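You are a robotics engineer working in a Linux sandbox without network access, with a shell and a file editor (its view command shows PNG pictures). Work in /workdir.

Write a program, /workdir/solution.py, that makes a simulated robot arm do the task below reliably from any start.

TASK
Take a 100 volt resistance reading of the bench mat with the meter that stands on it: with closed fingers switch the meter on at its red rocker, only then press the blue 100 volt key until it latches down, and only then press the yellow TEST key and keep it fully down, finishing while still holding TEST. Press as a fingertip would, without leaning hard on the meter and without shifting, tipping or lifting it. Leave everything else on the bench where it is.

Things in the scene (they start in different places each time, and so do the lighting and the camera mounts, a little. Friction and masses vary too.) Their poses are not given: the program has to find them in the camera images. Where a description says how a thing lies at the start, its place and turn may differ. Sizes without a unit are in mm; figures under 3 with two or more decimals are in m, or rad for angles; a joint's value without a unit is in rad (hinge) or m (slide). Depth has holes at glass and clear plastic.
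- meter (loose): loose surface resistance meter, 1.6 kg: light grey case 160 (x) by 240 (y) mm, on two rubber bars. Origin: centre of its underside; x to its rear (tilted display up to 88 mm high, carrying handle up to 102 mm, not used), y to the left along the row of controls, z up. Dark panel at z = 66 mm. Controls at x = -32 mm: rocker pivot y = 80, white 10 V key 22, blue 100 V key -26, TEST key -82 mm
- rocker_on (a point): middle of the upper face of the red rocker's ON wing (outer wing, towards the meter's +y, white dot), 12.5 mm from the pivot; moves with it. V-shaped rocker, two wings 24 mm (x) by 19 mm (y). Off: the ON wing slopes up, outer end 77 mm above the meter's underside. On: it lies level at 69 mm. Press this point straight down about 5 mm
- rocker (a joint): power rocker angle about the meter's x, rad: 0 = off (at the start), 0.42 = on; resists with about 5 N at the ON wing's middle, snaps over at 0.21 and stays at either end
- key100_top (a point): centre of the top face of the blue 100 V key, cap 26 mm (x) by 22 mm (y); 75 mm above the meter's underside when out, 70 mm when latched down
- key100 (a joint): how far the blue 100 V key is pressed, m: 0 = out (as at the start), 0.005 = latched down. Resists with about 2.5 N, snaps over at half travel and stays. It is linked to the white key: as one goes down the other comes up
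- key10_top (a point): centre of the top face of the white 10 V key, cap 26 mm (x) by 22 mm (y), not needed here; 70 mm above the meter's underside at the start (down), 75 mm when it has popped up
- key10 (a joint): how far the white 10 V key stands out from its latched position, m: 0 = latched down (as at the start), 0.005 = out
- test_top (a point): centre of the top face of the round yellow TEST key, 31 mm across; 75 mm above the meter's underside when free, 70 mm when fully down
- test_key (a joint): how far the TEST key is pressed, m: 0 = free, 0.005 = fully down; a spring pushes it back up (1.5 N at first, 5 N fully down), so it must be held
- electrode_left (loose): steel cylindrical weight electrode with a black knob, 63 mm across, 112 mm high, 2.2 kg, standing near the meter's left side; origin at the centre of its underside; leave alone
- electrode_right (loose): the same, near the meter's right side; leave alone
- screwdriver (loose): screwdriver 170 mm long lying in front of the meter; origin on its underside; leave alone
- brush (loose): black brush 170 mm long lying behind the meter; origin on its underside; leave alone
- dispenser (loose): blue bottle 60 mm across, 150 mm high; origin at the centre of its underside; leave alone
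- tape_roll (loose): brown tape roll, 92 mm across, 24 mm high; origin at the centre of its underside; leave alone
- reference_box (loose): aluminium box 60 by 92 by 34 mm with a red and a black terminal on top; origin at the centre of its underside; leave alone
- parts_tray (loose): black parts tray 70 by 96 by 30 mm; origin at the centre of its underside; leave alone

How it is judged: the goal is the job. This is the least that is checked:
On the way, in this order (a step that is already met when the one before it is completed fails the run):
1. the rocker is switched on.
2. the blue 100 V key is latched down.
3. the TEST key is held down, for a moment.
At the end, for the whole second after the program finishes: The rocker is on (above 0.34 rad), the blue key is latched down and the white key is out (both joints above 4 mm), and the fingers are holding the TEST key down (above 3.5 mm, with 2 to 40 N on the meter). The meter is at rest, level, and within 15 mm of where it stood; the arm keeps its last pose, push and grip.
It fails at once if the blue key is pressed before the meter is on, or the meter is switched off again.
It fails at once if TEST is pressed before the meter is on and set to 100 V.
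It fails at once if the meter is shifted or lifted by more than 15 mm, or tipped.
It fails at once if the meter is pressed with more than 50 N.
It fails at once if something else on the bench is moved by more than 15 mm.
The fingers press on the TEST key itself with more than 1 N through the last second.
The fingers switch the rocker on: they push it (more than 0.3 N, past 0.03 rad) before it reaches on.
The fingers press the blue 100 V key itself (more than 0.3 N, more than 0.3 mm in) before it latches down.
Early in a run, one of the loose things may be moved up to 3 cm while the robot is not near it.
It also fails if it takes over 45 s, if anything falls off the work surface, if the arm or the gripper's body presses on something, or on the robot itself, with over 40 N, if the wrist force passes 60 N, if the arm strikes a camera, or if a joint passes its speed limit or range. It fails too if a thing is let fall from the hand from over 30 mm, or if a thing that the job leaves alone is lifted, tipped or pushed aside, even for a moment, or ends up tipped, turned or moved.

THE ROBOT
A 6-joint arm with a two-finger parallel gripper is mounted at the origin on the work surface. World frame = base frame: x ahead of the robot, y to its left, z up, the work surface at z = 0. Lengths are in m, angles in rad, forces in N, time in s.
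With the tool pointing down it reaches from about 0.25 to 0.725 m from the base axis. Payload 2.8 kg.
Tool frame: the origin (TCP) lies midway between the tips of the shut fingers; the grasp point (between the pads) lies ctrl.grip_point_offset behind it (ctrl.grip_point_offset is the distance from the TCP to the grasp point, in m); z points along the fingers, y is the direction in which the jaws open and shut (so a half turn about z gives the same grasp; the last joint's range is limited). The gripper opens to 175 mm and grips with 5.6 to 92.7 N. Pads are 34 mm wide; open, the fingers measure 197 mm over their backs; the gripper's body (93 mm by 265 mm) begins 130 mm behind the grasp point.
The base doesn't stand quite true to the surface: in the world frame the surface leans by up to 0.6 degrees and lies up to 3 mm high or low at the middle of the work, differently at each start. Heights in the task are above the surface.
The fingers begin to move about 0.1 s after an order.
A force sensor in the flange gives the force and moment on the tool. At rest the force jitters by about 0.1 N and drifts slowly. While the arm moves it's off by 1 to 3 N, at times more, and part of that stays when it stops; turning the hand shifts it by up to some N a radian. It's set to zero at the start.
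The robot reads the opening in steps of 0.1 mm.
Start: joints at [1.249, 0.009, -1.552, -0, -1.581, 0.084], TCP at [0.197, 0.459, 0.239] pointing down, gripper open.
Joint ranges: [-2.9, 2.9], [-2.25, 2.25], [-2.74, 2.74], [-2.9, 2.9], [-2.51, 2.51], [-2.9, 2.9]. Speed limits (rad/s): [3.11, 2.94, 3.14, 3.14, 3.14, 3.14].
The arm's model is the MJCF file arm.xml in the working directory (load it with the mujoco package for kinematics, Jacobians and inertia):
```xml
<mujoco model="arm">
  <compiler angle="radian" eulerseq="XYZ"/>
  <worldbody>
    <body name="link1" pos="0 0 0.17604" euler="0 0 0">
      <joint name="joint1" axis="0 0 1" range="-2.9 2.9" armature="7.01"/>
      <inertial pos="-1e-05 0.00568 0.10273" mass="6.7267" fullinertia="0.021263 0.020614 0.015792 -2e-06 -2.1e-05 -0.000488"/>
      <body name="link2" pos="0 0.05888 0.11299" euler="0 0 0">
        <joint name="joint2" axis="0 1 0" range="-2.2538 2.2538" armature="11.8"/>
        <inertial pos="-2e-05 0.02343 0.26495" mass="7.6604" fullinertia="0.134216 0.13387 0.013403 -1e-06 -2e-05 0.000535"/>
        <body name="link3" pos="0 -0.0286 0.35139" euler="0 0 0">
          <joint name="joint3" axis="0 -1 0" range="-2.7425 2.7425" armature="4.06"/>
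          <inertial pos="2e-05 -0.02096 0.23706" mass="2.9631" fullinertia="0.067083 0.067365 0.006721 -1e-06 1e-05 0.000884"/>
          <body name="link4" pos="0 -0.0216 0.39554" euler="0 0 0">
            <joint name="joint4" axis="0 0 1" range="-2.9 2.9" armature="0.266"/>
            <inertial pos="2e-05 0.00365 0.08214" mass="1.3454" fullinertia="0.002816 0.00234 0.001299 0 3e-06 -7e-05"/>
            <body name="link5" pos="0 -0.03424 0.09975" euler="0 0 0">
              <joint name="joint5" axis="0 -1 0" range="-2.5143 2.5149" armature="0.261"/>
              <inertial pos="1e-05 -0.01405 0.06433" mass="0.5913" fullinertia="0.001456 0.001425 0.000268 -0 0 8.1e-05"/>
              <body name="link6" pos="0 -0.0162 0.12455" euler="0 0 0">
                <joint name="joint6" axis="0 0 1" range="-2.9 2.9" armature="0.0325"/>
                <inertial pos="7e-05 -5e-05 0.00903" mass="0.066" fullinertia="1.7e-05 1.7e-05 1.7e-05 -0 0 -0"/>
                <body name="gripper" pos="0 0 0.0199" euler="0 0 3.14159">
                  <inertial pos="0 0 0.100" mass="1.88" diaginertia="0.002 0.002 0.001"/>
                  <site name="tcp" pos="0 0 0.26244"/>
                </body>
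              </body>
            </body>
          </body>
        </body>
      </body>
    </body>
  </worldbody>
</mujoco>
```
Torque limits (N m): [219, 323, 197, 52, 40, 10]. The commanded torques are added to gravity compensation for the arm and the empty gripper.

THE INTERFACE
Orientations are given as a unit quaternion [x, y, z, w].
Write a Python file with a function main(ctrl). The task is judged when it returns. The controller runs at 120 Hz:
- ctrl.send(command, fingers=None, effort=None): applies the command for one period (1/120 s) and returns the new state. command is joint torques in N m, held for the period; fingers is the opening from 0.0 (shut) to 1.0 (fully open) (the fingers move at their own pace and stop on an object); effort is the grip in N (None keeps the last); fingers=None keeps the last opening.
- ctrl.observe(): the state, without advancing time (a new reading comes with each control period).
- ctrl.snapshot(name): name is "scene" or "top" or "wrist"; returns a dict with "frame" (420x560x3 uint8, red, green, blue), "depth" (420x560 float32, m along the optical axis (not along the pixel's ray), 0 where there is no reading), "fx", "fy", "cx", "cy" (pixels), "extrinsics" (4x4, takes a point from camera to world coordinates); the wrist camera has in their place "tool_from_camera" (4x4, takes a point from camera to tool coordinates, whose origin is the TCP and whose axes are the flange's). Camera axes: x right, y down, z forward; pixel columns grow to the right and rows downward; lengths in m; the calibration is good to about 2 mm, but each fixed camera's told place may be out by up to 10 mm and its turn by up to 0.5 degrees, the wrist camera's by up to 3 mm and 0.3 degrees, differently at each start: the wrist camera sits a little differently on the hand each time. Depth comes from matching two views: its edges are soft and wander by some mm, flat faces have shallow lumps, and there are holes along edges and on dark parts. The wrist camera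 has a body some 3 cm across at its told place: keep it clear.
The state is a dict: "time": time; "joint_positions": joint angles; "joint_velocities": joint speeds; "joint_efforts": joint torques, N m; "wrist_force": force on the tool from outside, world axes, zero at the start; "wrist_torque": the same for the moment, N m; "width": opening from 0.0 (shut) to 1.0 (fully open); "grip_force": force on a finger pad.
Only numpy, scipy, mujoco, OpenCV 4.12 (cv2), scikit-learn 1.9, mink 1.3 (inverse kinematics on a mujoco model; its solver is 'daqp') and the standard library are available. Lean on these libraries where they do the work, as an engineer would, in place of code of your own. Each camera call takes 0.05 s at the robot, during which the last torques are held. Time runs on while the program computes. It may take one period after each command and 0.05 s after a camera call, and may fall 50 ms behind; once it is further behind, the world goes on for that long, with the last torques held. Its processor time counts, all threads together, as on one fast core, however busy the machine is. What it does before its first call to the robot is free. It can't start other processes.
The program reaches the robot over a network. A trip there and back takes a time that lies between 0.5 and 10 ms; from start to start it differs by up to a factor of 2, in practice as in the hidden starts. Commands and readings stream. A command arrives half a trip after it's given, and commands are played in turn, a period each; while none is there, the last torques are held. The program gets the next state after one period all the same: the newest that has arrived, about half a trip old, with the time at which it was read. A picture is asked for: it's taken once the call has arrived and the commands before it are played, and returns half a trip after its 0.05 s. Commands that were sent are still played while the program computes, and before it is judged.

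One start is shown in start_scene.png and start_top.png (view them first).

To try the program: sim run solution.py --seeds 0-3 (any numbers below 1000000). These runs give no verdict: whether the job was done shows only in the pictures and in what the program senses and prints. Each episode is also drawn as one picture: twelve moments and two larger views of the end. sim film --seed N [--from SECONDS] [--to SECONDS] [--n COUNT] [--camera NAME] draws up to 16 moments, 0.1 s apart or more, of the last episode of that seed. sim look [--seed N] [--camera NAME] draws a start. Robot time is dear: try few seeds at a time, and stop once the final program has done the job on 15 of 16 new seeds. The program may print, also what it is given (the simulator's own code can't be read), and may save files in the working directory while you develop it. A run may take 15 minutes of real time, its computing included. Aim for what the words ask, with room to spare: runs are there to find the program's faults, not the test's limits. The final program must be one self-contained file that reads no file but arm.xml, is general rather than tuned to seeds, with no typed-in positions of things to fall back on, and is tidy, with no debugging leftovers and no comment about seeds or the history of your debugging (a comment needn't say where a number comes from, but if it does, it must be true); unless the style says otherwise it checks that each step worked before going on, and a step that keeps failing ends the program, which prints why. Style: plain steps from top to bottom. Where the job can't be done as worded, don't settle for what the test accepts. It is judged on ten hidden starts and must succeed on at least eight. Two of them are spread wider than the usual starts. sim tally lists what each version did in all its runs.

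View /workdir/start_scene.png

View /workdir/start_top.png

```bash
cd /workdir; ls -la; cat arm.xml; sim --help; sim run --help; sim look --help; sim film --help; nproc
```

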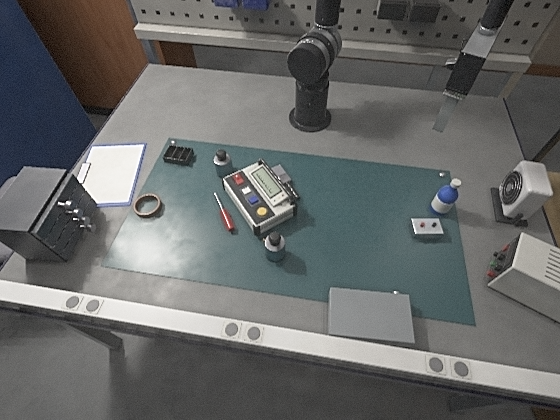

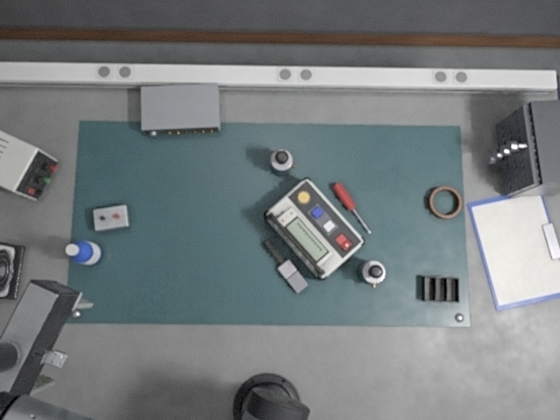

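```text
total 672
drwxr-xr-x  3 agent agent   4096 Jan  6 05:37 .
drwxr-xr-x 23 root  root    4096 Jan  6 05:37 ..
-rw-r--r--  1 agent agent   2090 Jan  1  1970 arm.xml
drwxr-xr-x  2 agent agent   4096 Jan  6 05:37 pics
-rw-r--r--  1 agent agent 365848 Jan  1  1970 start_scene.png
-rw-r--r--  1 agent agent 299894 Jan  1  1970 start_top.png
<mujoco model="arm">
  <compiler angle="radian" eulerseq="XYZ"/>
  <worldbody>
    <body name="link1" pos="0 0 0.17604" euler="0 0 0">
      <joint name="joint1" axis="0 0 1" range="-2.9 2.9" armature="7.01"/>
      <inertial pos="-1e-05 0.00568 0.10273" mass="6.7267" fullinertia="0.021263 0.020614 0.015792 -2e-06 -2.1e-05 -0.000488"/>
      <body name="link2" pos="0 0.05888 0.11299" euler="0 0 0">
        <joint name="joint2" axis="0 1 0" range="-2.2538 2.2538" armature="11.8"/>
        <inertial pos="-2e-05 0.02343 0.26495" mass="7.6604" fullinertia="0.134216 0.13387 0.013403 -1e-06 -2e-05 0.000535"/>
        <body name="link3" pos="0 -0.0286 0.35139" euler="0 0 0">
          <joint name="joint3" axis="0 -1 0" range="-2.7425 2.7425" armature="4.06"/>
          <inertial pos="2e-05 -0.02096 0.23706" mass="2.9631" fullinertia="0.067083 0.067365 0.006721 -1e-06 1e-05 0.000884"/>
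          <body name="link4" pos="0 -0.0216 0.39554" euler="0 0 0">
            <joint name="joint4" axis="0 0 1" range="-2.9 2.9" armature="0.266"/>
            <inertial pos="2e-05 0.00365 0.08214" mass="1.3454" fullinertia="0.002816 0.00234 0.001299 0 3e-06 -7e-05"/>
            <body name="link5" pos="0 -0.03424 0.09975" euler="0 0 0">
              <joint name="joint5" axis="0 -1 0" range="-2.5143 2.5149" armature="0.261"/>
              <inertial pos="1e-05 -0.01405 0.06433" mass="0.5913" fullinertia="0.001456 0.001425 0.000268 -0 0 8.1e-05"/>
              <body name="link6" pos="0 -0.0162 0.12455" euler="0 0 0">
                <joint name="joint6" axis="0 0 1" range="-2.9 2.9" armature="0.0325"/>
                <inertial pos="7e-05 -5e-05 0.00903" mass="0.066" fullinertia="1.7e-05 1.7e-05 1.7e-05 -0 0 -0"/>
                <body name="gripper" pos="0 0 0.0199" euler="0 0 3.14159">
                  <inertial pos="0 0 0.100" mass="1.88" diaginertia="0.002 0.002 0.001"/>
                  <site name="tcp" pos="0 0 0.26244"/>
                </body>
              </body>
            </body>
          </body>
        </body>
      </body>
    </body>
  </worldbody>
</mujoco>usage: sim [-h] {run,look,film,tally} ...

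positional arguments:
  {run,look,film,tally}

options:
  -h, --help            show this help message and exit
usage: sim run [-h] [--seeds SEEDS] [--film] program

positional arguments:
  program

options:
  -h, --help     show this help message and exit
  --seeds SEEDS
  --film
usage: sim look [-h] [--seed SEED] [--camera CAMERA]

options:
  -h, --help       show this help message and exit
  --seed SEED
  --camera CAMERA
usage: sim film [-h] [--seed SEED] [--from START] [--to STOP] [--n N]
                [--camera CAMERA]

options:
  -h, --help       show this help message and exit
  --seed SEED
  --from START
  --to STOP
  --n N
  --camera CAMERA
4
```

```bash
cd /workdir; for s in 1 2 3 4 5 6 7 8; do sim look --seed $s --camera top; done; sim look --seed 1 --camera wrist; ls pics; sim tally
```

```text
picture: /workdir/pics/look_1.png
picture: /workdir/pics/look_2.png
picture: /workdir/pics/look_3.png
picture: /workdir/pics/look_4.png
picture: /workdir/pics/look_5.png
picture: /workdir/pics/look_6.png
picture: /workdir/pics/look_7.png
picture: /workdir/pics/look_8.png
picture: /workdir/pics/look_9.png
look_1.png
look_2.png
look_3.png
look_4.png
look_5.png
look_6.png
look_7.png
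look_8.png
look_9.png
no runs yet
```

```bash
cd /workdir; python3 -c "
import cv2,numpy as np
im=[cv2.imread(f'pics/look_{i}.png') for i in range(1,10)]
print([i.shape for i in im])
im=[cv2.resize(i,(560,420)) for i in im]
cv2.imwrite('m.png',np.vstack([np.hstack(im[i:i+3]) for i in (0,3,6)]))"
```

View /workdir/m.png

```text
[(420, 560, 3), (420, 560, 3), (420, 560, 3), (420, 560, 3), (420, 560, 3), (420, 560, 3), (420, 560, 3), (420, 560, 3), (420, 560, 3)]
```

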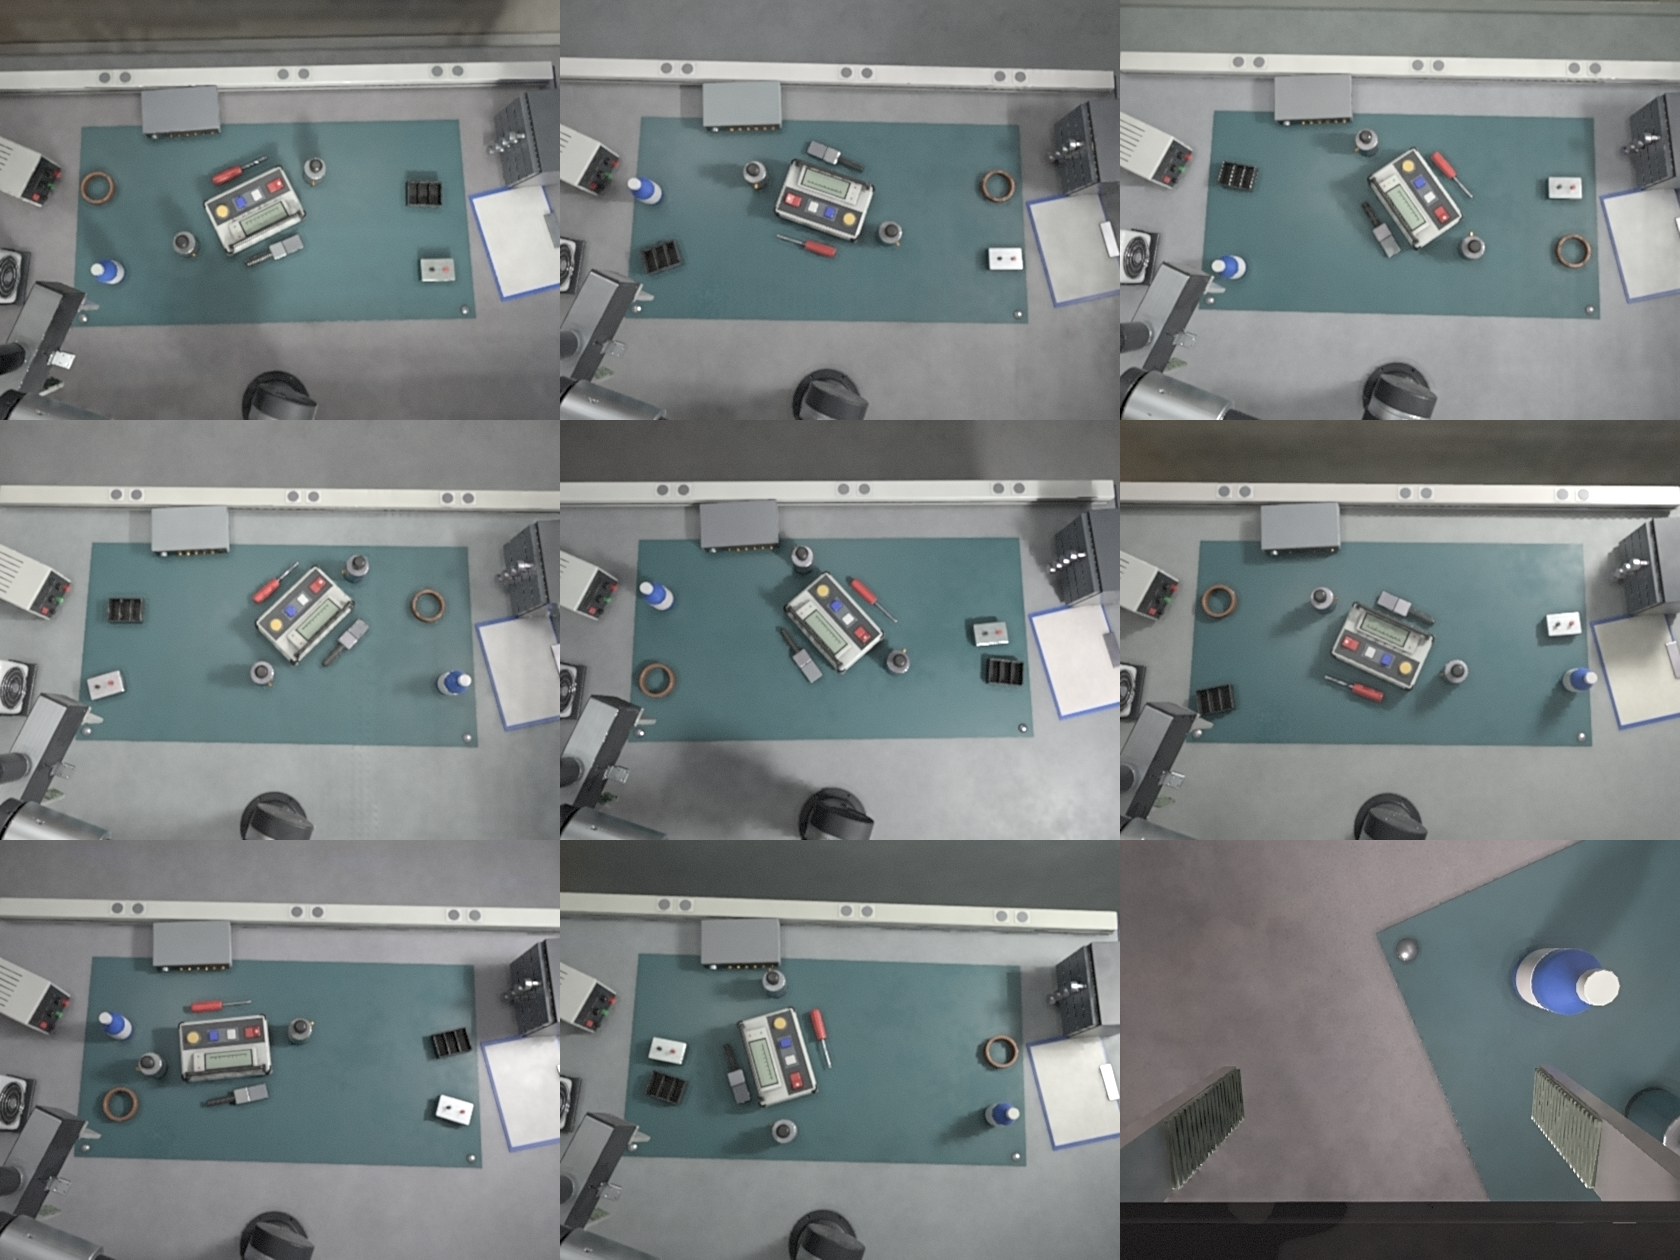

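```bash
cd /workdir; mkdir -p d; cat > probe0.py <<'E'
import numpy as np, pickle, time
def main(ctrl):
    s=ctrl.observe(); print(s, ctrl.grip_point_offset)
    o={n:ctrl.snapshot(n) for n in ("top","scene","wrist")}
    for n in o: print(n,{k:v for k,v in o[n].items() if k not in("frame","depth")})
    o['s']=s
    pickle.dump(o,open(f"d/p0_{int(o['top']['frame'].sum())}.pkl","wb"))
E
sim run probe0.py --seeds 1; ls d
```

```text
seed 1: ran (1.48 s)
  peaks (forces smoothed over 0.04 s; joint_speed as a share of its limit): {'wrist_N': 0.03, 'joint_speed': 0.0}
  printed:
    {'time': 0.0, 'joint_positions': array([ 1.24860417e+00,  8.92346119e-03, -1.55299876e+00,  1.11588776e-04,
           -1.58089984e+00,  8.36023853e-02]), 'joint_velocities': array([-2.09997005e-04,  2.19132550e-04, -9.66214873e-04, -5.10927576e-05,
            1.21133673e-03,  9.35321617e-04]), 'joint_efforts': array([ -0.18141874, -25.79449314,  25.68548195,  -1.27225012,
             0.04639402,   0.03718181]), 'wrist_force': array([0., 0., 0.]), 'wrist_torque': array([0.00533785, 0.00355836, 0.00201136]), 'grip_force': 0.0, 'width': 1.0003429747341945} 0.0115
    top {'fx': 504.52885328584716, 'fy': 504.52885328584716, 'cx': 275.65182647860865, 'cy': 211.0899312044421, 'extrinsics': array([[-1.98229061e-02, -9.86548498e-01,  1.62262485e-01,
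             2.89930154e-01],
           [-9.99780581e-01,  2.06587076e-02,  3.46512836e-03,
            -3.85861926e-04],
           [-6.77065042e-03, -1.62158193e-01, -9.86741546e-01,
             1.43015334e+00],
           [ 0.00000000e+00,  0.00000000e+00,  0.00000000e+00,
             1.00000000e+00]])}
    scene {'fx': 324.22478883782395, 'fy': 324.22478883782395, 'cx': 284.6570917318166, 'cy': 206.0276259576689, 'extrinsics': array([[-0.09874359,  0.80157976, -0.58967754,  1.12733274],
           [ 0.99507694,  0.08457525, -0.05166155,  0.06247121],
           [ 0.00846127, -0.59187576, -0.80598479,  0.90521433],
           [ 0.        ,  0.        ,  0.        ,  1.        ]])}
    wrist {'fx': 421.64385177291524, 'fy': 421.64385177291524, 'cx': 278.7198624839622, 'cy': 208.80184773353244, 'tool_from_camera': array([[ 2.52508374e-04, -9.73534494e-01, -2.28539986e-01,
             8.16331013e-02],
           [ 9.99999758e-01,  9.76962891e-05,  6.88709263e-04,
             5.59402070e-03],
           [-6.48154716e-04, -2.28540105e-01,  9.73534283e-01,
            -2.42044797e-01],
           [ 0.00000000e+00,  0.00000000e+00,  0.00000000e+00,
             1.00000000e+00]])}
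1 run
p0_83265382.pkl
```

```bash
cd /workdir; cat > an0.py <<'E'
import pickle,glob,numpy as np,cv2
o=pickle.load(open(glob.glob('d/p0*')[0],'rb'))
t=o['top'];d=t['depth'];v,u=np.indices(d.shape)
P=np.stack([(u-t['cx'])/t['fx']*d,(v-t['cy'])/t['fy']*d,d],-1)@t['extrinsics'][:3,:3].T+t['extrinsics'][:3,3]
z=cv2.applyColorMap(np.uint8(np.clip((P[...,2]+.02)/.27,0,1)*255),cv2.COLORMAP_TURBO);z[d==0]=0
a=np.hstack([t['frame'][...,::-1],z])
crops=[]
for i in range(1,9):
    im=cv2.imread(f'pics/look_{i}.png');crops.append(cv2.resize(im[130:270,190:350],(280,245),interpolation=cv2.INTER_CUBIC))
    hsv=cv2.cvtColor(im,cv2.COLOR_BGR2HSV)
    for n,m in dict(y=(hsv[...,0]>14)&(hsv[...,0]<35),b=(hsv[...,0]>103)&(hsv[...,0]<130),r=(hsv[...,0]<8)|(hsv[...,0]>170)).items():
        m=m&(hsv[...,1]>90)&(hsv[...,2]>80)
        k,l,st,c=cv2.connectedComponentsWithStats(np.uint8(m))
        print(i,n,[(c[j].round().tolist(),int(st[j,4]),np.median(hsv[l==j],0).tolist()) for j in range(1,k) if st[j,4]>20 and 170<c[j,0]<380 and c[j,1]>120])
cv2.imwrite('m.png',np.vstack([a,np.hstack(crops[:4]),np.hstack(crops[4:])]))
for p in [(180,110),(250,75),(223,211),(240,202),(275,185),(300,280),(520,130)]: print(p,P[p[1],p[0]])
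E
python3 an0.py
```

View /workdir/m.png

```text
1 y [([222.0, 211.0], 37, [22.0, 101.0, 242.0])]
1 b [([240.0, 202.0], 74, [116.0, 112.0, 188.5])]
1 r [([227.0, 175.0], 255, [1.0, 116.0, 162.0]), ([274.0, 185.0], 97, [1.0, 108.0, 195.0])]
2 y [([289.0, 219.0], 36, [21.0, 101.5, 229.0])]
2 b [([269.0, 212.0], 76, [116.0, 113.0, 180.0])]
2 r [([235.0, 200.0], 63, [0.0, 107.0, 187.0]), ([260.0, 248.0], 234, [0.0, 121.0, 165.5])]
3 y [([288.0, 166.0], 28, [22.0, 98.0, 238.0])]
3 b [([299.0, 182.0], 66, [116.0, 107.5, 193.0])]
3 r [([323.0, 165.0], 221, [1.0, 120.0, 202.0]), ([321.0, 214.0], 104, [1.0, 108.0, 180.5])]
4 y [([276.0, 205.0], 30, [21.0, 96.5, 244.5])]
4 b [([290.0, 191.0], 58, [116.0, 105.5, 199.5])]
4 r [([266.0, 171.0], 244, [1.0, 114.5, 197.0]), ([316.0, 165.0], 81, [1.0, 107.0, 192.0])]
5 y [([262.0, 170.0], 33, [22.0, 99.0, 221.0])]
5 b [([275.0, 185.0], 79, [116.0, 111.0, 180.0])]
5 r [([302.0, 171.0], 229, [0.0, 124.0, 181.0]), ([301.0, 213.0], 107, [0.0, 105.0, 171.0])]
6 y [([285.0, 248.0], 33, [22.0, 98.0, 223.0])]
6 b [([266.0, 240.0], 72, [116.0, 104.0, 179.0])]
6 r [([231.0, 224.0], 77, [1.0, 104.0, 186.0]), ([247.0, 272.0], 239, [0.0, 115.0, 152.0])]
7 y [([193.0, 197.0], 31, [21.0, 98.0, 207.0])]
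7 b [([213.0, 196.0], 76, [116.0, 107.0, 163.5])]
7 r [([206.0, 166.0], 245, [0.0, 128.0, 168.0]), ([251.0, 192.0], 99, [0.0, 110.0, 150.0])]
8 y [([220.0, 183.0], 37, [22.0, 100.0, 219.0])]
8 b [([225.0, 203.0], 73, [116.0, 110.0, 166.0])]
8 r [([257.0, 184.0], 217, [1.0, 116.0, 187.0]), ([236.0, 240.0], 128, [1.0, 109.5, 161.5])]
(180, 110) [0.81827944 0.27399498 0.04573565]
(250, 75) [0.92248866 0.07139511 0.04143526]
(223, 211) [0.51673769 0.14823492 0.07073653]
(240, 202) [0.53962976 0.10109866 0.07685036]
(275, 185) [0.58924341 0.00478993 0.05731285]
(300, 280) [ 0.32759631 -0.05989406 -0.00106569]
(520, 130) [ 0.70921828 -0.65252037  0.13148772]
```

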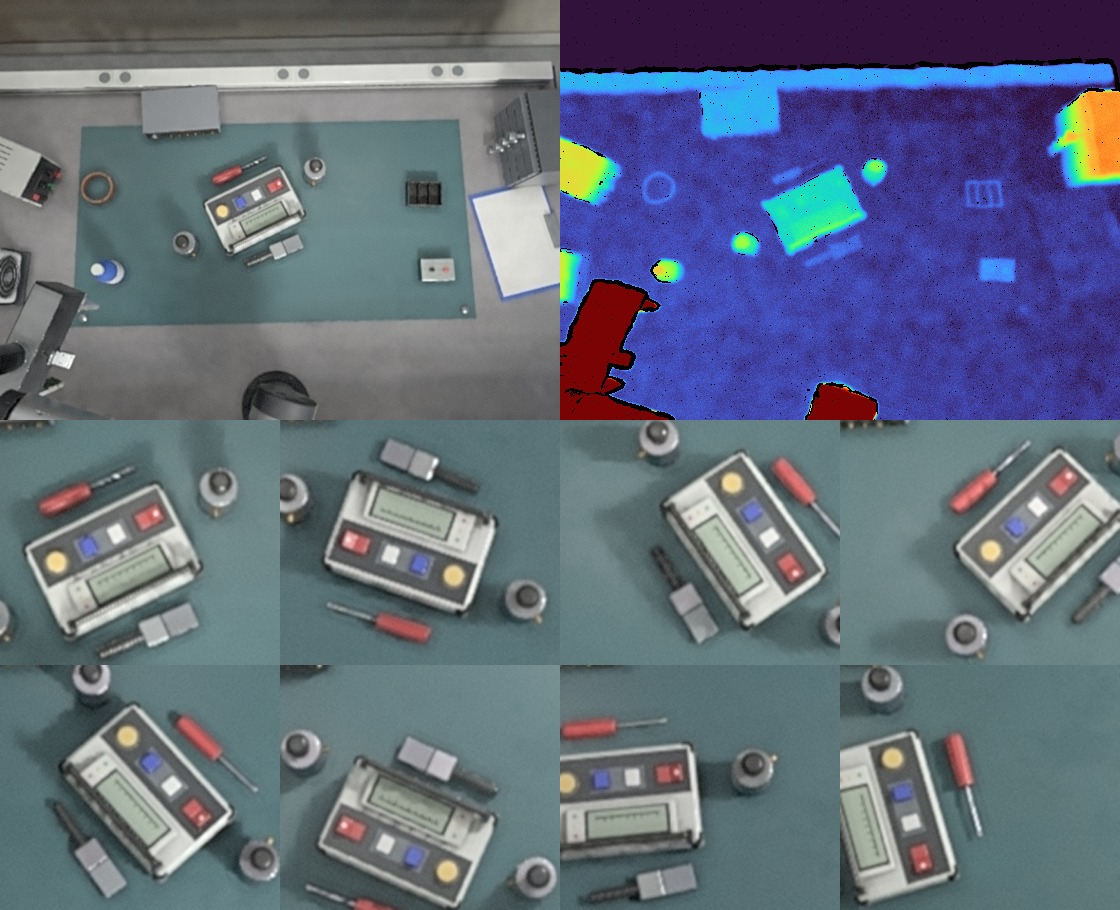

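```bash
cd /workdir; cat > core.py <<'E'
import itertools

import cv2
import mink
import mujoco
import numpy as np

DT = 1 / 120
ROW_Y = {"red": 0.080, "blue": -0.026, "yellow": -0.082}
HUES = {"red": (0, 9), "blue": (116, 12), "yellow": (22, 10)}


class StepFailed(Exception):
    pass


def pointing_down(yaw):
    c, s = np.cos(yaw), np.sin(yaw)
    return np.array([[c, s, 0], [s, -c, 0], [0, 0, -1.0]])


class Arm:
    def __init__(self, ctrl):
        self.ctrl = ctrl
        self.model = mujoco.MjModel.from_xml_path("arm.xml")
        self.data = mujoco.MjData(self.model)
        self.ik = mink.Configuration(self.model)
        self.task = mink.FrameTask("tcp", "site", position_cost=1.0, orientation_cost=0.5)
        self.limits = [mink.ConfigurationLimit(self.model)]
        self.state = ctrl.observe()
        self.ik.update(self.state["joint_positions"])
        pose = self.pose()
        self.goal = pose[:3, 3].copy()
        self.yaw = np.arctan2(pose[1, 0], pose[0, 0])
        self.q = self.ik.q.copy()
        self.speed = np.zeros(6)
        self.integral = np.zeros(6)
        self.log = []

    def pose(self):
        self.data.qpos[:] = self.state["joint_positions"]
        mujoco.mj_kinematics(self.model, self.data)
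        pose = np.eye(4)
        pose[:3, :3] = self.data.site("tcp").xmat.reshape(3, 3)
        pose[:3, 3] = self.data.site("tcp").xpos
        return pose

    def solve(self, position, yaw, iterations=1):
        self.task.set_target(mink.SE3.from_rotation_and_translation(mink.SO3.from_matrix(pointing_down(yaw)), position))
        for _ in range(iterations):
            v = mink.solve_ik(self.ik, [self.task], DT, "daqp", damping=1e-6, limits=self.limits)
            self.ik.integrate_inplace(v, DT)
        self.goal, self.yaw = np.array(position), yaw
        return self.ik.q.copy()

    def track(self, q):
        speed = (q - self.q) / DT
        accel = (speed - self.speed) / DT
        error = self.q - self.state["joint_positions"]
        speed_error = self.speed - self.state["joint_velocities"]
        self.q, self.speed = q, speed
        self.integral += error * DT
        d = self.data
        d.qpos[:] = self.state["joint_positions"]
        d.qvel[:] = speed
        d.qacc[:] = accel + 30 * speed_error + 350 * error + 1200 * self.integral
        self.model.opt.gravity[:] = 0
        mujoco.mj_inverse(self.model, d)
        self.state = self.ctrl.send(d.qfrc_inverse.copy(), fingers=0.0, effort=30)
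        self.log.append(np.r_[self.state["time"], self.goal, self.pose()[:3, 3], self.state["wrist_force"], error, d.qfrc_inverse, self.state["width"]])

    def move(self, position, duration):
        start = self.goal
        for t in np.linspace(0, 1, int(duration / DT))[1:]:
            s = t**3 * (10 - 15 * t + 6 * t * t)
            self.track(self.solve(start + s * (position - start), self.yaw))

    def swing(self, position, yaw, duration):
        q0, p0, y0 = self.q, self.goal, self.yaw
        for s in np.linspace(0, 1, 10):
            q1 = self.solve(p0 + s * (position - p0), y0 + s * (yaw - y0), 3)
        for t in np.linspace(0, 1, int(duration / DT))[1:]:
            s = t**3 * (10 - 15 * t + 6 * t * t)
            self.track(q0 + s * (q1 - q0))

    def wait(self, duration):
        for _ in range(int(duration / DT)):
            self.track(self.q)


def blobs(shot, cam, name, z):
    hsv = cv2.cvtColor(cv2.GaussianBlur(shot["frame"], (3, 3), 0), cv2.COLOR_RGB2HSV).astype(int)
    hue, tol = HUES[name]
    mask = (abs((hsv[..., 0] - hue + 90) % 180 - 90) <= tol) & (hsv[..., 1] > 60) & (hsv[..., 2] > 70)
    n, lab, st, cen = cv2.connectedComponentsWithStats(np.uint8(mask))
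    out = []
    for i in range(1, n):
        ray = cam[:3, :3] @ [(cen[i, 0] - shot["cx"]) / shot["fx"], (cen[i, 1] - shot["cy"]) / shot["fy"], 1]
        dist = (z - cam[2, 3]) / ray[2]
        if 2e-4 < st[i, 4] * (dist / shot["fx"]) ** 2 < 20e-4:
            out.append(cam[:3, 3] + dist * ray)
    return out


def find(shot, cam):
    ys = np.array(list(ROW_Y.values()))
    best = None
    for pts in itertools.product(*(blobs(shot, cam, n, 0.074) for n in ROW_Y)):
        pts = np.array(pts)
        along = (ys - ys.mean()) @ pts
        along /= np.linalg.norm(along)
        origin = pts.mean(0) - ys.mean() * along
        miss = np.linalg.norm(origin + np.outer(ys, along) - pts, axis=1).max()
        if best is None or miss < best[0]:
            best = miss, origin, along
    return best
E
cat core.py > probe1.py; cat >> probe1.py <<'E'
import pickle
def main(ctrl):
    arm=Arm(ctrl)
    top=ctrl.snapshot("top")
    miss,o,al=find(top,top["extrinsics"]);print(miss,o,al,arm.yaw)
    neutral=arm.yaw+arm.q[5]+np.arctan2(o[1],o[0])-np.arctan2(arm.goal[1],arm.goal[0])
    yaw=np.arctan2(al[1],al[0])+np.pi/2
    yaw=neutral+(yaw-neutral+np.pi/2)%np.pi-np.pi/2
    tx=pointing_down(yaw)[:,0]
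    shots=[]
    def snap():
        arm.wait(.5)
        s=ctrl.snapshot("wrist");s["pose"]=arm.pose();shots.append(s)
        print(arm.q.round(2),find(s,s["pose"]@s["tool_from_camera"]))
    arm.swing(o-0.05*tx+[0,0,.14],yaw,2.5);snap()
    arm.move(o-0.05*tx+[0,0,.07],1.);snap()
    arm.move(o+[0,0,.06],1.);snap()
    arm.move(o+al*.09+[0,0,.06],1.);snap()
    pickle.dump(dict(top=top,shots=shots,log=np.array(arm.log)),open(f"d/p1_{int(top['frame'].sum())}.pkl","wb"))
E
sim run probe1.py --seeds 1-2
cat > an1.py <<'E'
import pickle,glob,numpy as np,cv2
np.set_printoptions(precision=2,suppress=True,linewidth=200)
rows=[]
for f in sorted(glob.glob('d/p1*')):
    o=pickle.load(open(f,'rb'));S=o['shots']
    t=S[1];d=t['depth'];v,u=np.indices(d.shape);C=t['pose']@t['tool_from_camera']
    P=np.stack([(u-t['cx'])/t['fx']*d,(v-t['cy'])/t['fy']*d,d],-1)@C[:3,:3].T+C[:3,3]
    z=cv2.applyColorMap(np.uint8(np.clip((P[...,2]-.05)/.05,0,1)*255),cv2.COLORMAP_TURBO);z[d==0]=0
    rows.append(np.hstack([S[1]['frame'][...,::-1],z,S[3]['frame'][...,::-1]]))
    L=o['log']
    for r in L[::24]: print(round(r[0],2),(r[4:7]-r[1:4])*1e3,r[7:10],r[10:16]*1e3,r[16:])
cv2.imwrite('m.png',np.vstack(rows))
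E
python3 an1.py
```

View /workdir/m.png

```text
seed 1: ran (9.08 s)
  peaks (forces smoothed over 0.04 s; joint_speed as a share of its limit): {'wrist_N': 1.41, 'joint_speed': 0.26}
  printed:
    0.0005381695392958007 [0.55236354 0.07722374 0.074     ] [ 4.15576314e-01 -9.09558314e-01 -2.28291089e-17] 1.1650054987306444
    [ 0.19  0.04 -1.57 -0.   -1.53 -0.24] (np.float64(0.0002496066725655049), array([0.55762096, 0.06243943, 0.074     ]), array([ 4.28532553e-01, -9.03526342e-01, -4.51930748e-17]))
    [ 0.19  0.06 -1.69  0.   -1.39 -0.24] (np.float64(0.00018014607193639836), array([0.55764632, 0.06252001, 0.074     ]), array([ 4.30279391e-01, -9.02695766e-01, -4.51592524e-17]))
    [ 0.21  0.2  -1.56 -0.   -1.38 -0.21] (np.float64(0.002931638038055907), array([0.55908237, 0.06339968, 0.074     ]), array([ 4.25530537e-01, -9.04944066e-01, -4.51303940e-17]))
    [ 0.06  0.29 -1.45 -0.   -1.4  -0.37] (np.float64(0.0012996062511832168), array([0.55893995, 0.06211376, 0.074     ]), array([ 4.45124146e-01, -8.95468869e-01, -4.45105660e-17]))
seed 2: ran (9.08 s)
  peaks (forces smoothed over 0.04 s; joint_speed as a share of its limit): {'wrist_N': 1.38, 'joint_speed': 0.26}
  printed:
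    0.0002215174163202962 [0.53198901 0.02849174 0.074     ] [ 3.10458648e-01  9.50586886e-01 -2.27248565e-17] 1.1650045861698615
    [ 0.18 -0.03 -1.64  0.   -1.53  0.49] (np.float64(0.0006314508810293981), array([0.51752965, 0.02488435, 0.074     ]), array([ 3.13273509e-01,  9.49662945e-01, -4.54162273e-17]))
    [ 0.18 -0.01 -1.76  0.   -1.39  0.49] (np.float64(0.0006373380972733013), array([0.51758604, 0.02500046, 0.074     ]), array([ 3.12217661e-01,  9.50010596e-01, -4.53966473e-17]))
    [ 0.13  0.13 -1.64 -0.   -1.37  0.45] (np.float64(0.0005775743557549768), array([0.51810419, 0.02488762, 0.074     ]), array([ 3.16042885e-01,  9.48744905e-01, -4.53932285e-17]))
    [ 0.27  0.24 -1.51  0.   -1.39  0.59] (np.float64(0.004419773299256339), array([0.51810605, 0.02338419, 0.074     ]), array([ 3.28150532e-01,  9.44625444e-01, -4.71997238e-17]))
seed 1 drawn, picture: /workdir/pics/film_3_1.png
seed 2 drawn, picture: /workdir/pics/film_3_2.png
2 run
0.07 [-309.66  402.63   23.9 ] [-0.01  0.08  0.02] [0. 0. 0. 0. 0. 0.] [ 0.01 -0.13  0.16 -0.   -0.01 -0.    1.  ]
0.27 [-308.27  402.03   23.91] [-0.74  1.23 -0.29] [-2.34  0.13 -0.08 -0.03  0.22 -1.46] [-14.62   1.76  -0.7   -0.43   0.04  -0.05   0.91]
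0.47 [-294.06  395.61   23.91] [-0.79  1.22  0.64] [ -1.6    0.94  -0.6   -0.03   1.57 -10.23] [-16.    10.27  -3.01  -0.42   0.35  -0.24   0.63]
0.67 [-263.97  380.08   22.99] [-1.88  1.12 -1.28] [ -0.86   1.04  -1.75  -0.03   4.61 -18.89] [-17.47  11.31  -6.9   -0.43   1.02  -0.38   0.34]
0.87 [-219.51  352.05   20.02] [-1.68  0.96 -1.03] [-0.56  0.31 -1.34 -0.03  7.22 -9.8 ] [-17.11  10.85  -6.05  -0.42   1.52  -0.38   0.05]
1.07 [-165.08  311.39   16.45] [-2.74  0.15  0.04] [-0.34  0.12 -0.5  -0.04  3.14 -3.93] [-15.09  11.1   -6.2   -0.36   1.39  -0.38   0.  ]
1.27 [-110.91  255.88   12.74] [-1.32  0.7   0.63] [-0.14  0.03 -0.14 -0.06  1.07 -1.52] [-12.17  10.8   -6.16  -0.29   1.38  -0.38   0.  ]
1.47 [-65.31 190.83   9.12] [-0.98  0.55 -1.36] [ 0.08  0.   -0.06 -0.07  0.39 -0.44] [-8.47  9.63 -5.89 -0.19  1.41 -0.38  0.  ]
1.67 [-32.93 125.21   5.81] [-4.4  0.4 -0.4] [ 0.28 -0.   -0.01 -0.06  0.1   0.35] [-4.88 10.47 -5.98 -0.08  1.43 -0.37  0.  ]
1.87 [-13.76  68.62   3.15] [-3.68 -0.98  3.08] [ 0.39  0.02 -0.01 -0.08 -0.01  1.  ] [-2.26 10.36 -6.02 -0.01  1.47 -0.35  0.  ]
2.07 [-4.45 28.16  1.27] [-4.48 -1.68 -0.5 ] [ 0.46 -0.    0.02 -0.09 -0.07  1.54] [-1.27 10.1  -5.72  0.01  1.5  -0.33  0.  ]
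2.27 [-0.85  6.39  0.3 ] [-3.51 -1.35  0.42] [ 0.44  0.01  0.01 -0.09 -0.08  1.76] [-1.67  9.96 -5.64 -0.02  1.53 -0.32  0.  ]
2.47 [0.01 0.12 0.01] [-4.56 -0.94 -0.14] [ 0.24  0.01 -0.01 -0.1  -0.07  1.59] [-4.77 10.57 -5.94 -0.11  1.52 -0.31  0.  ]
2.67 [ 0.03 -0.02 -0.  ] [-4.69 -0.27 -0.4 ] [ 0.15  0.   -0.02 -0.11 -0.07  1.47] [-7.12 10.44 -5.9  -0.21  1.5  -0.3   0.  ]
2.87 [ 0.03 -0.02  0.01] [-4.95  0.17 -0.19] [ 0.15  0.   -0.02 -0.11 -0.07  1.46] [-6.87 10.75 -6.   -0.21  1.51 -0.29  0.  ]
3.12 [ 0.03 -0.02  0.01] [-4.98 -0.16 -0.15] [ 0.15  0.   -0.01 -0.11 -0.07  1.46] [-6.44 10.4  -6.14 -0.2   1.54 -0.28  0.  ]
3.32 [-0.1  -0.05  0.15] [-4.83 -0.44  0.94] [ 0.15  0.   -0.31 -0.1   0.59  1.47] [ -6.19  12.71 -10.21  -0.15   1.81  -0.27   0.  ]
3.52 [-0.25 -0.08  0.05] [-5.19 -0.58  0.27] [ 0.15 -0.01 -0.13 -0.11  0.73  1.46] [-5.77 13.14 -7.67 -0.17  1.79 -0.25  0.  ]
3.72 [-0.22 -0.07 -0.07] [-3.53 -0.16 -1.22] [ 0.14  0.01  0.13 -0.11  0.4   1.47] [-5.54 10.7  -4.22 -0.22  1.55 -0.24  0.  ]
3.92 [ 0.01 -0.03 -0.13] [-4.42 -1.07 -0.56] [ 0.15 -0.02  0.22 -0.11 -0.28  1.46] [-5.44  8.23 -2.66 -0.26  1.36 -0.23  0.  ]
4.12 [ 0.17  0.   -0.02] [-4.97 -0.84 -0.34] [ 0.15  0.03  0.05 -0.1  -0.48  1.47] [-5.21 10.51 -5.85 -0.21  1.51 -0.22  0.  ]
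4.32 [ 0.17  0.01 -0.02] [-4.84 -0.68 -0.16] [ 0.15  0.03  0.04 -0.11 -0.47  1.46] [-4.55 10.63 -5.74 -0.21  1.47 -0.21  0.  ]
4.53 [ 0.17  0.   -0.01] [-4.49 -0.41 -0.08] [ 0.14  0.03  0.05 -0.11 -0.48  1.46] [-4.55 11.21 -5.73 -0.22  1.44 -0.19  0.  ]
4.79 [-0.77 -0.38 -0.81] [-4.92 -0.72  1.14] [ 0.46  0.38  1.72 -0.11 -0.35  1.77] [-0.47 20.23  6.35 -0.21  1.79 -0.17  0.  ]
4.99 [-1.26 -1.91 -1.97] [-5.37 -2.25  0.72] [ 3.24  0.68  4.87 -0.1  -1.98  5.75] [ 9.91 20.88  9.28  0.07  1.64 -0.07  0.  ]
5.19 [-0.38 -0.89 -0.78] [-4.33 -1.28  1.03] [ 1.64  0.19  1.87 -0.11 -0.94 13.25] [ 7.21 11.45  6.05  0.    1.48  0.1   0.  ]
5.39 [-0.05 -0.22 -0.28] [-4.41 -1.06 -0.57] [ 0.49 -0.2   0.37 -0.11 -0.32 19.84] [ 6.52  1.63  2.98 -0.05  1.38  0.29  0.  ]
5.59 [ 0.03 -0.01 -0.1 ] [-4.23 -0.65 -0.2 ] [ 0.12 -0.21 -0.04 -0.11 -0.13 16.59] [ 6.87  4.75  4.21 -0.04  1.41  0.33  0.  ]
5.79 [ 0.02  0.02 -0.06] [-5.02 -1.39  0.04] [ 0.06 -0.08  0.01 -0.1  -0.12  5.88] [ 7.45 10.27  5.96 -0.03  1.47  0.32  0.  ]
5.99 [ 0.02  0.02 -0.06] [-5.83 -1.15  0.14] [ 0.05 -0.08  0.01 -0.11 -0.12  1.37] [ 7.43 10.37  5.84 -0.05  1.47  0.31  0.  ]
6.26 [ 0.01  0.05 -0.06] [-5.48 -0.94 -0.06] [ 0.03 -0.08  0.02 -0.1  -0.12 -0.04] [ 4.96 11.75  6.64 -0.13  1.48  0.3   0.  ]
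6.46 [-0.    2.62  0.01] [-5.    0.39 -0.58] [ -4.52   0.26   0.26  -0.14  -0.97 -12.73] [-18.33  17.83   8.5   -0.9    1.22  -0.04   0.  ]
6.66 [ 1.67  1.49 -0.08] [-5.76 -1.08 -0.27] [ -2.16   0.16   0.33  -0.13  -4.55 -42.16] [-10.47  15.31   8.09  -0.65   0.32  -0.46   0.  ]
6.86 [ 4.18  0.69 -0.15] [-3.6  -0.12 -0.25] [ -0.44  -0.04   0.29  -0.09 -10.45 -23.16] [-2.99  7.95  4.88 -0.4  -1.26 -0.39  0.  ]
7.06 [ 4.16  0.21 -0.12] [-3.84 -1.94 -0.46] [  0.17  -0.17   0.1   -0.08 -10.76  -4.88] [-0.34  3.71  3.3  -0.31 -1.62 -0.31  0.  ]
7.26 [ 1.52  0.13 -0.05] [-4.74 -0.94 -0.09] [ 0.02 -0.03  0.06 -0.11 -4.    2.03] [-7.26 10.94  6.08 -0.56 -1.49 -0.31  0.  ]
7.46 [ 0.46  0.06 -0.05] [-4.59 -1.19  0.53] [ 0.03 -0.03  0.05 -0.11 -1.28  2.33] [-7.22 10.73  5.99 -0.56 -1.52 -0.3   0.  ]
7.66 [ 0.11  0.03 -0.05] [-5.14 -0.99  0.53] [ 0.03 -0.03  0.05 -0.11 -0.38  2.34] [-7.26 11.08  6.18 -0.58 -1.5  -0.28  0.  ]
0.07 [-287.23  415.06   23.9 ] [-0.27  0.32  0.28] [0. 0. 0. 0. 0. 0.] [ 0.03  0.22 -0.13 -0.   -0.01  0.    1.  ]
0.27 [-285.81  414.45   23.9 ] [-0.73 -0.34 -0.3 ] [-2.35 -0.17 -0.39 -0.02  0.22  1.88] [-14.86  -1.55  -1.75  -0.45  -0.02   0.06   0.91]
0.47 [-271.44  407.84   23.77] [ 0.03  0.56 -0.63] [-1.63 -1.21 -2.58 -0.03  1.57 13.1 ] [-16.36 -10.3   -7.43  -0.47   0.12   0.31   0.63]
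0.67 [-241.89  389.9    21.78] [-0.54  1.83 -0.48] [-0.91 -1.45 -1.83 -0.04  4.61 18.15] [-17.72 -11.17  -6.38  -0.52   0.9    0.39   0.34]
0.87 [-198.46  359.04   19.35] [-0.15 -1.14  0.2 ] [-0.6  -0.61 -0.82 -0.04  8.03  8.83] [-17.21 -11.58  -6.18  -0.5    1.56   0.4    0.05]
1.07 [-145.7   315.72   16.22] [-1.04 -1.35  1.13] [-0.36 -0.21 -0.3  -0.05  3.72  3.75] [-14.94 -11.64  -6.28  -0.43   1.39   0.4    0.  ]
1.27 [-94.39 257.64  12.69] [-2.93 -1.67 -0.28] [-0.15 -0.08 -0.08 -0.05  1.26  1.62] [-12.03 -10.91  -6.23  -0.33   1.38   0.4    0.  ]
1.47 [-52.69 190.69   9.12] [-0.32 -0.92 -2.06] [ 0.07 -0.01 -0.02 -0.06  0.4   0.41] [ -8.54 -11.19  -6.08  -0.25   1.4    0.39   0.  ]
1.67 [-24.55 124.21   5.83] [-3.11 -1.25 -0.98] [ 0.26  0.01  0.02 -0.07  0.1  -0.55] [ -5.24 -10.39  -5.94  -0.16   1.44   0.38   0.  ]
1.87 [-9.17 67.65  3.14] [-1.79 -2.92 -0.3 ] [ 0.39  0.03  0.04 -0.08 -0.04 -1.41] [ -2.54 -10.75  -5.7   -0.1    1.49   0.35   0.  ]
2.07 [-2.54 27.63  1.28] [-1.86 -2.76 -1.01] [ 0.48  0.02  0.02 -0.09 -0.09 -2.  ] [ -0.75 -10.76  -5.8   -0.06   1.51   0.33   0.  ]
2.27 [-0.41  6.26  0.29] [-2.26 -2.12 -0.05] [ 0.43  0.01  0.03 -0.09 -0.1  -2.25] [ -1.39 -10.13  -5.83  -0.07   1.53   0.31   0.  ]
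2.47 [0.02 0.11 0.01] [-2.85 -1.63 -0.7 ] [ 0.26  0.04  0.03 -0.11 -0.1  -1.9 ] [ -4.91 -10.02  -5.73  -0.2    1.53   0.31   0.  ]
2.67 [ 0.03 -0.02  0.  ] [-3.01 -1.27 -0.83] [ 0.15  0.03  0.01 -0.11 -0.08 -1.73] [ -6.89 -10.54  -6.    -0.27   1.5    0.3    0.  ]
2.87 [ 0.03 -0.02  0.  ] [-3.22 -1.31 -0.54] [ 0.15  0.02  0.02 -0.12 -0.09 -1.74] [ -6.79 -10.78  -5.86  -0.28   1.5    0.28   0.  ]
3.12 [ 0.03 -0.02  0.  ] [-2.93 -1.11 -0.86] [ 0.15  0.03  0.02 -0.12 -0.09 -1.74] [ -6.41 -10.51  -6.21  -0.26   1.52   0.27   0.  ]
3.32 [-0.05 -0.04  0.43] [-2.37 -1.9   1.54] [ 0.15  0.6  -0.23 -0.11  0.49 -1.74] [ -6.18  -2.17 -10.35  -0.2    1.8    0.26   0.  ]
3.52 [ 0.02 -0.03  1.33] [-2.3  -1.46  1.16] [ 0.15  3.31  0.54 -0.11  0.16 -1.74] [-6.21 16.17 -7.91 -0.17  1.76  0.24  0.  ]
3.72 [-0.03 -0.03  0.58] [-3.68 -1.97  0.51] [ 0.15  1.76  0.48 -0.12  0.04 -1.74] [-5.9   9.97 -4.04 -0.23  1.54  0.23  0.  ]
3.92 [ 0.08 -0.01  0.08] [-2.78 -1.02  0.24] [ 0.14  0.55  0.34 -0.12 -0.4  -1.74] [-5.59  7.33 -2.63 -0.27  1.36  0.21  0.  ]
4.12 [0.19 0.01 0.07] [-2.45 -2.03  0.32] [ 0.14  0.25  0.11 -0.11 -0.51 -1.73] [-5.38 11.57 -5.79 -0.22  1.51  0.2   0.  ]
4.32 [0.19 0.   0.07] [-2.38 -1.82  0.2 ] [ 0.16  0.25  0.1  -0.11 -0.51 -1.74] [-5.06 11.78 -5.75 -0.21  1.47  0.19  0.  ]
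4.53 [ 0.15 -0.   -0.09] [-1.88 -1.38  0.53] [ 0.15 -0.07  0.11 -0.11 -0.51 -1.74] [-4.57 10.86 -5.64 -0.22  1.42  0.17  0.  ]
4.79 [-0.81  0.17 -0.8 ] [-2.2  -0.78  0.97] [-0.46  0.32  1.65 -0.12 -0.3  -2.39] [-10.51  20.44   5.79  -0.5    1.79   0.13   0.  ]
4.99 [-1.59  0.09 -2.  ] [-4.24 -1.07 -1.22] [ -0.63   0.59   4.82  -0.12  -1.69 -10.82] [-9.27 20.74  9.05 -0.52  1.65 -0.07  0.  ]
5.19 [-0.56  0.05 -0.81] [-2.92 -1.43 -0.6 ] [ -0.19   0.13   1.85  -0.11  -0.81 -26.55] [-6.9  10.78  6.19 -0.47  1.49 -0.39  0.  ]
5.39 [-0.12 -0.01 -0.28] [-3.42 -0.76 -0.49] [  0.06  -0.19   0.38  -0.11  -0.25 -17.61] [-5.13  2.23  3.41 -0.42  1.38 -0.34  0.  ]
5.59 [-0.03 -0.   -0.09] [-3.47 -0.97 -0.12] [ 0.08 -0.19 -0.03 -0.11  0.02 -5.12] [-6.16  5.35  4.16 -0.46  1.44 -0.31  0.  ]
5.79 [-0.04  0.01 -0.06] [-3.34 -1.27  0.06] [ 0.05 -0.09  0.02 -0.11  0.04 -0.53] [-7.14 10.19  6.07 -0.5   1.52 -0.31  0.  ]
5.99 [-0.04  0.02 -0.06] [-3.44 -1.37  0.7 ] [ 0.06 -0.09  0.02 -0.11  0.04  0.22] [-7.12 10.27  5.86 -0.51  1.53 -0.31  0.  ]
6.26 [-0.05 -0.02 -0.05] [-3.02 -1.57  0.58] [ 0.07 -0.07  0.03 -0.11  0.05  0.25] [-4.51 12.57  6.95 -0.44  1.57 -0.3   0.  ]
6.46 [ 0.37 -2.32  0.08] [-4.04 -2.56  0.18] [ 4.47  0.41  0.27 -0.08 -0.65 12.49] [17.28 18.94  8.95  0.24  1.5   0.03  0.  ]
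6.66 [ 1.57 -0.81 -0.04] [-3.93 -3.42 -1.24] [ 2.18  0.24  0.32 -0.1  -3.75 41.7 ] [10.18 16.77  7.91  0.03  0.69  0.46  0.  ]
6.86 [ 3.62  0.67 -0.13] [-2.19 -0.5   0.66] [ 0.49 -0.03  0.24 -0.12 -9.15 23.3 ] [ 3.37  7.31  4.67 -0.19 -0.8   0.38  0.  ]
7.06 [ 4.86  1.45 -0.15] [-2.25 -0.62 -0.26] [ -0.08  -0.22   0.09  -0.13 -12.81   5.08] [ 1.24  2.76  2.51 -0.25 -1.84  0.31  0.  ]
7.26 [ 2.03  0.62 -0.09] [-3.65 -1.7   0.15] [-0.01 -0.06  0.13 -0.11 -5.63 -1.74] [ 7.31 11.11  6.09 -0.07 -1.47  0.31  0.  ]
7.46 [ 0.62  0.23 -0.09] [-3.02 -0.75 -0.  ] [-0.01 -0.06  0.12 -0.11 -1.87 -2.09] [ 7.09 10.26  6.07 -0.1  -1.51  0.3   0.  ]
7.66 [ 0.15  0.1  -0.1 ] [-2.93 -1.18 -0.1 ] [-0.02 -0.05  0.11 -0.12 -0.61 -2.09] [ 7.07 10.26  6.31 -0.11 -1.51  0.28  0.  ]
```

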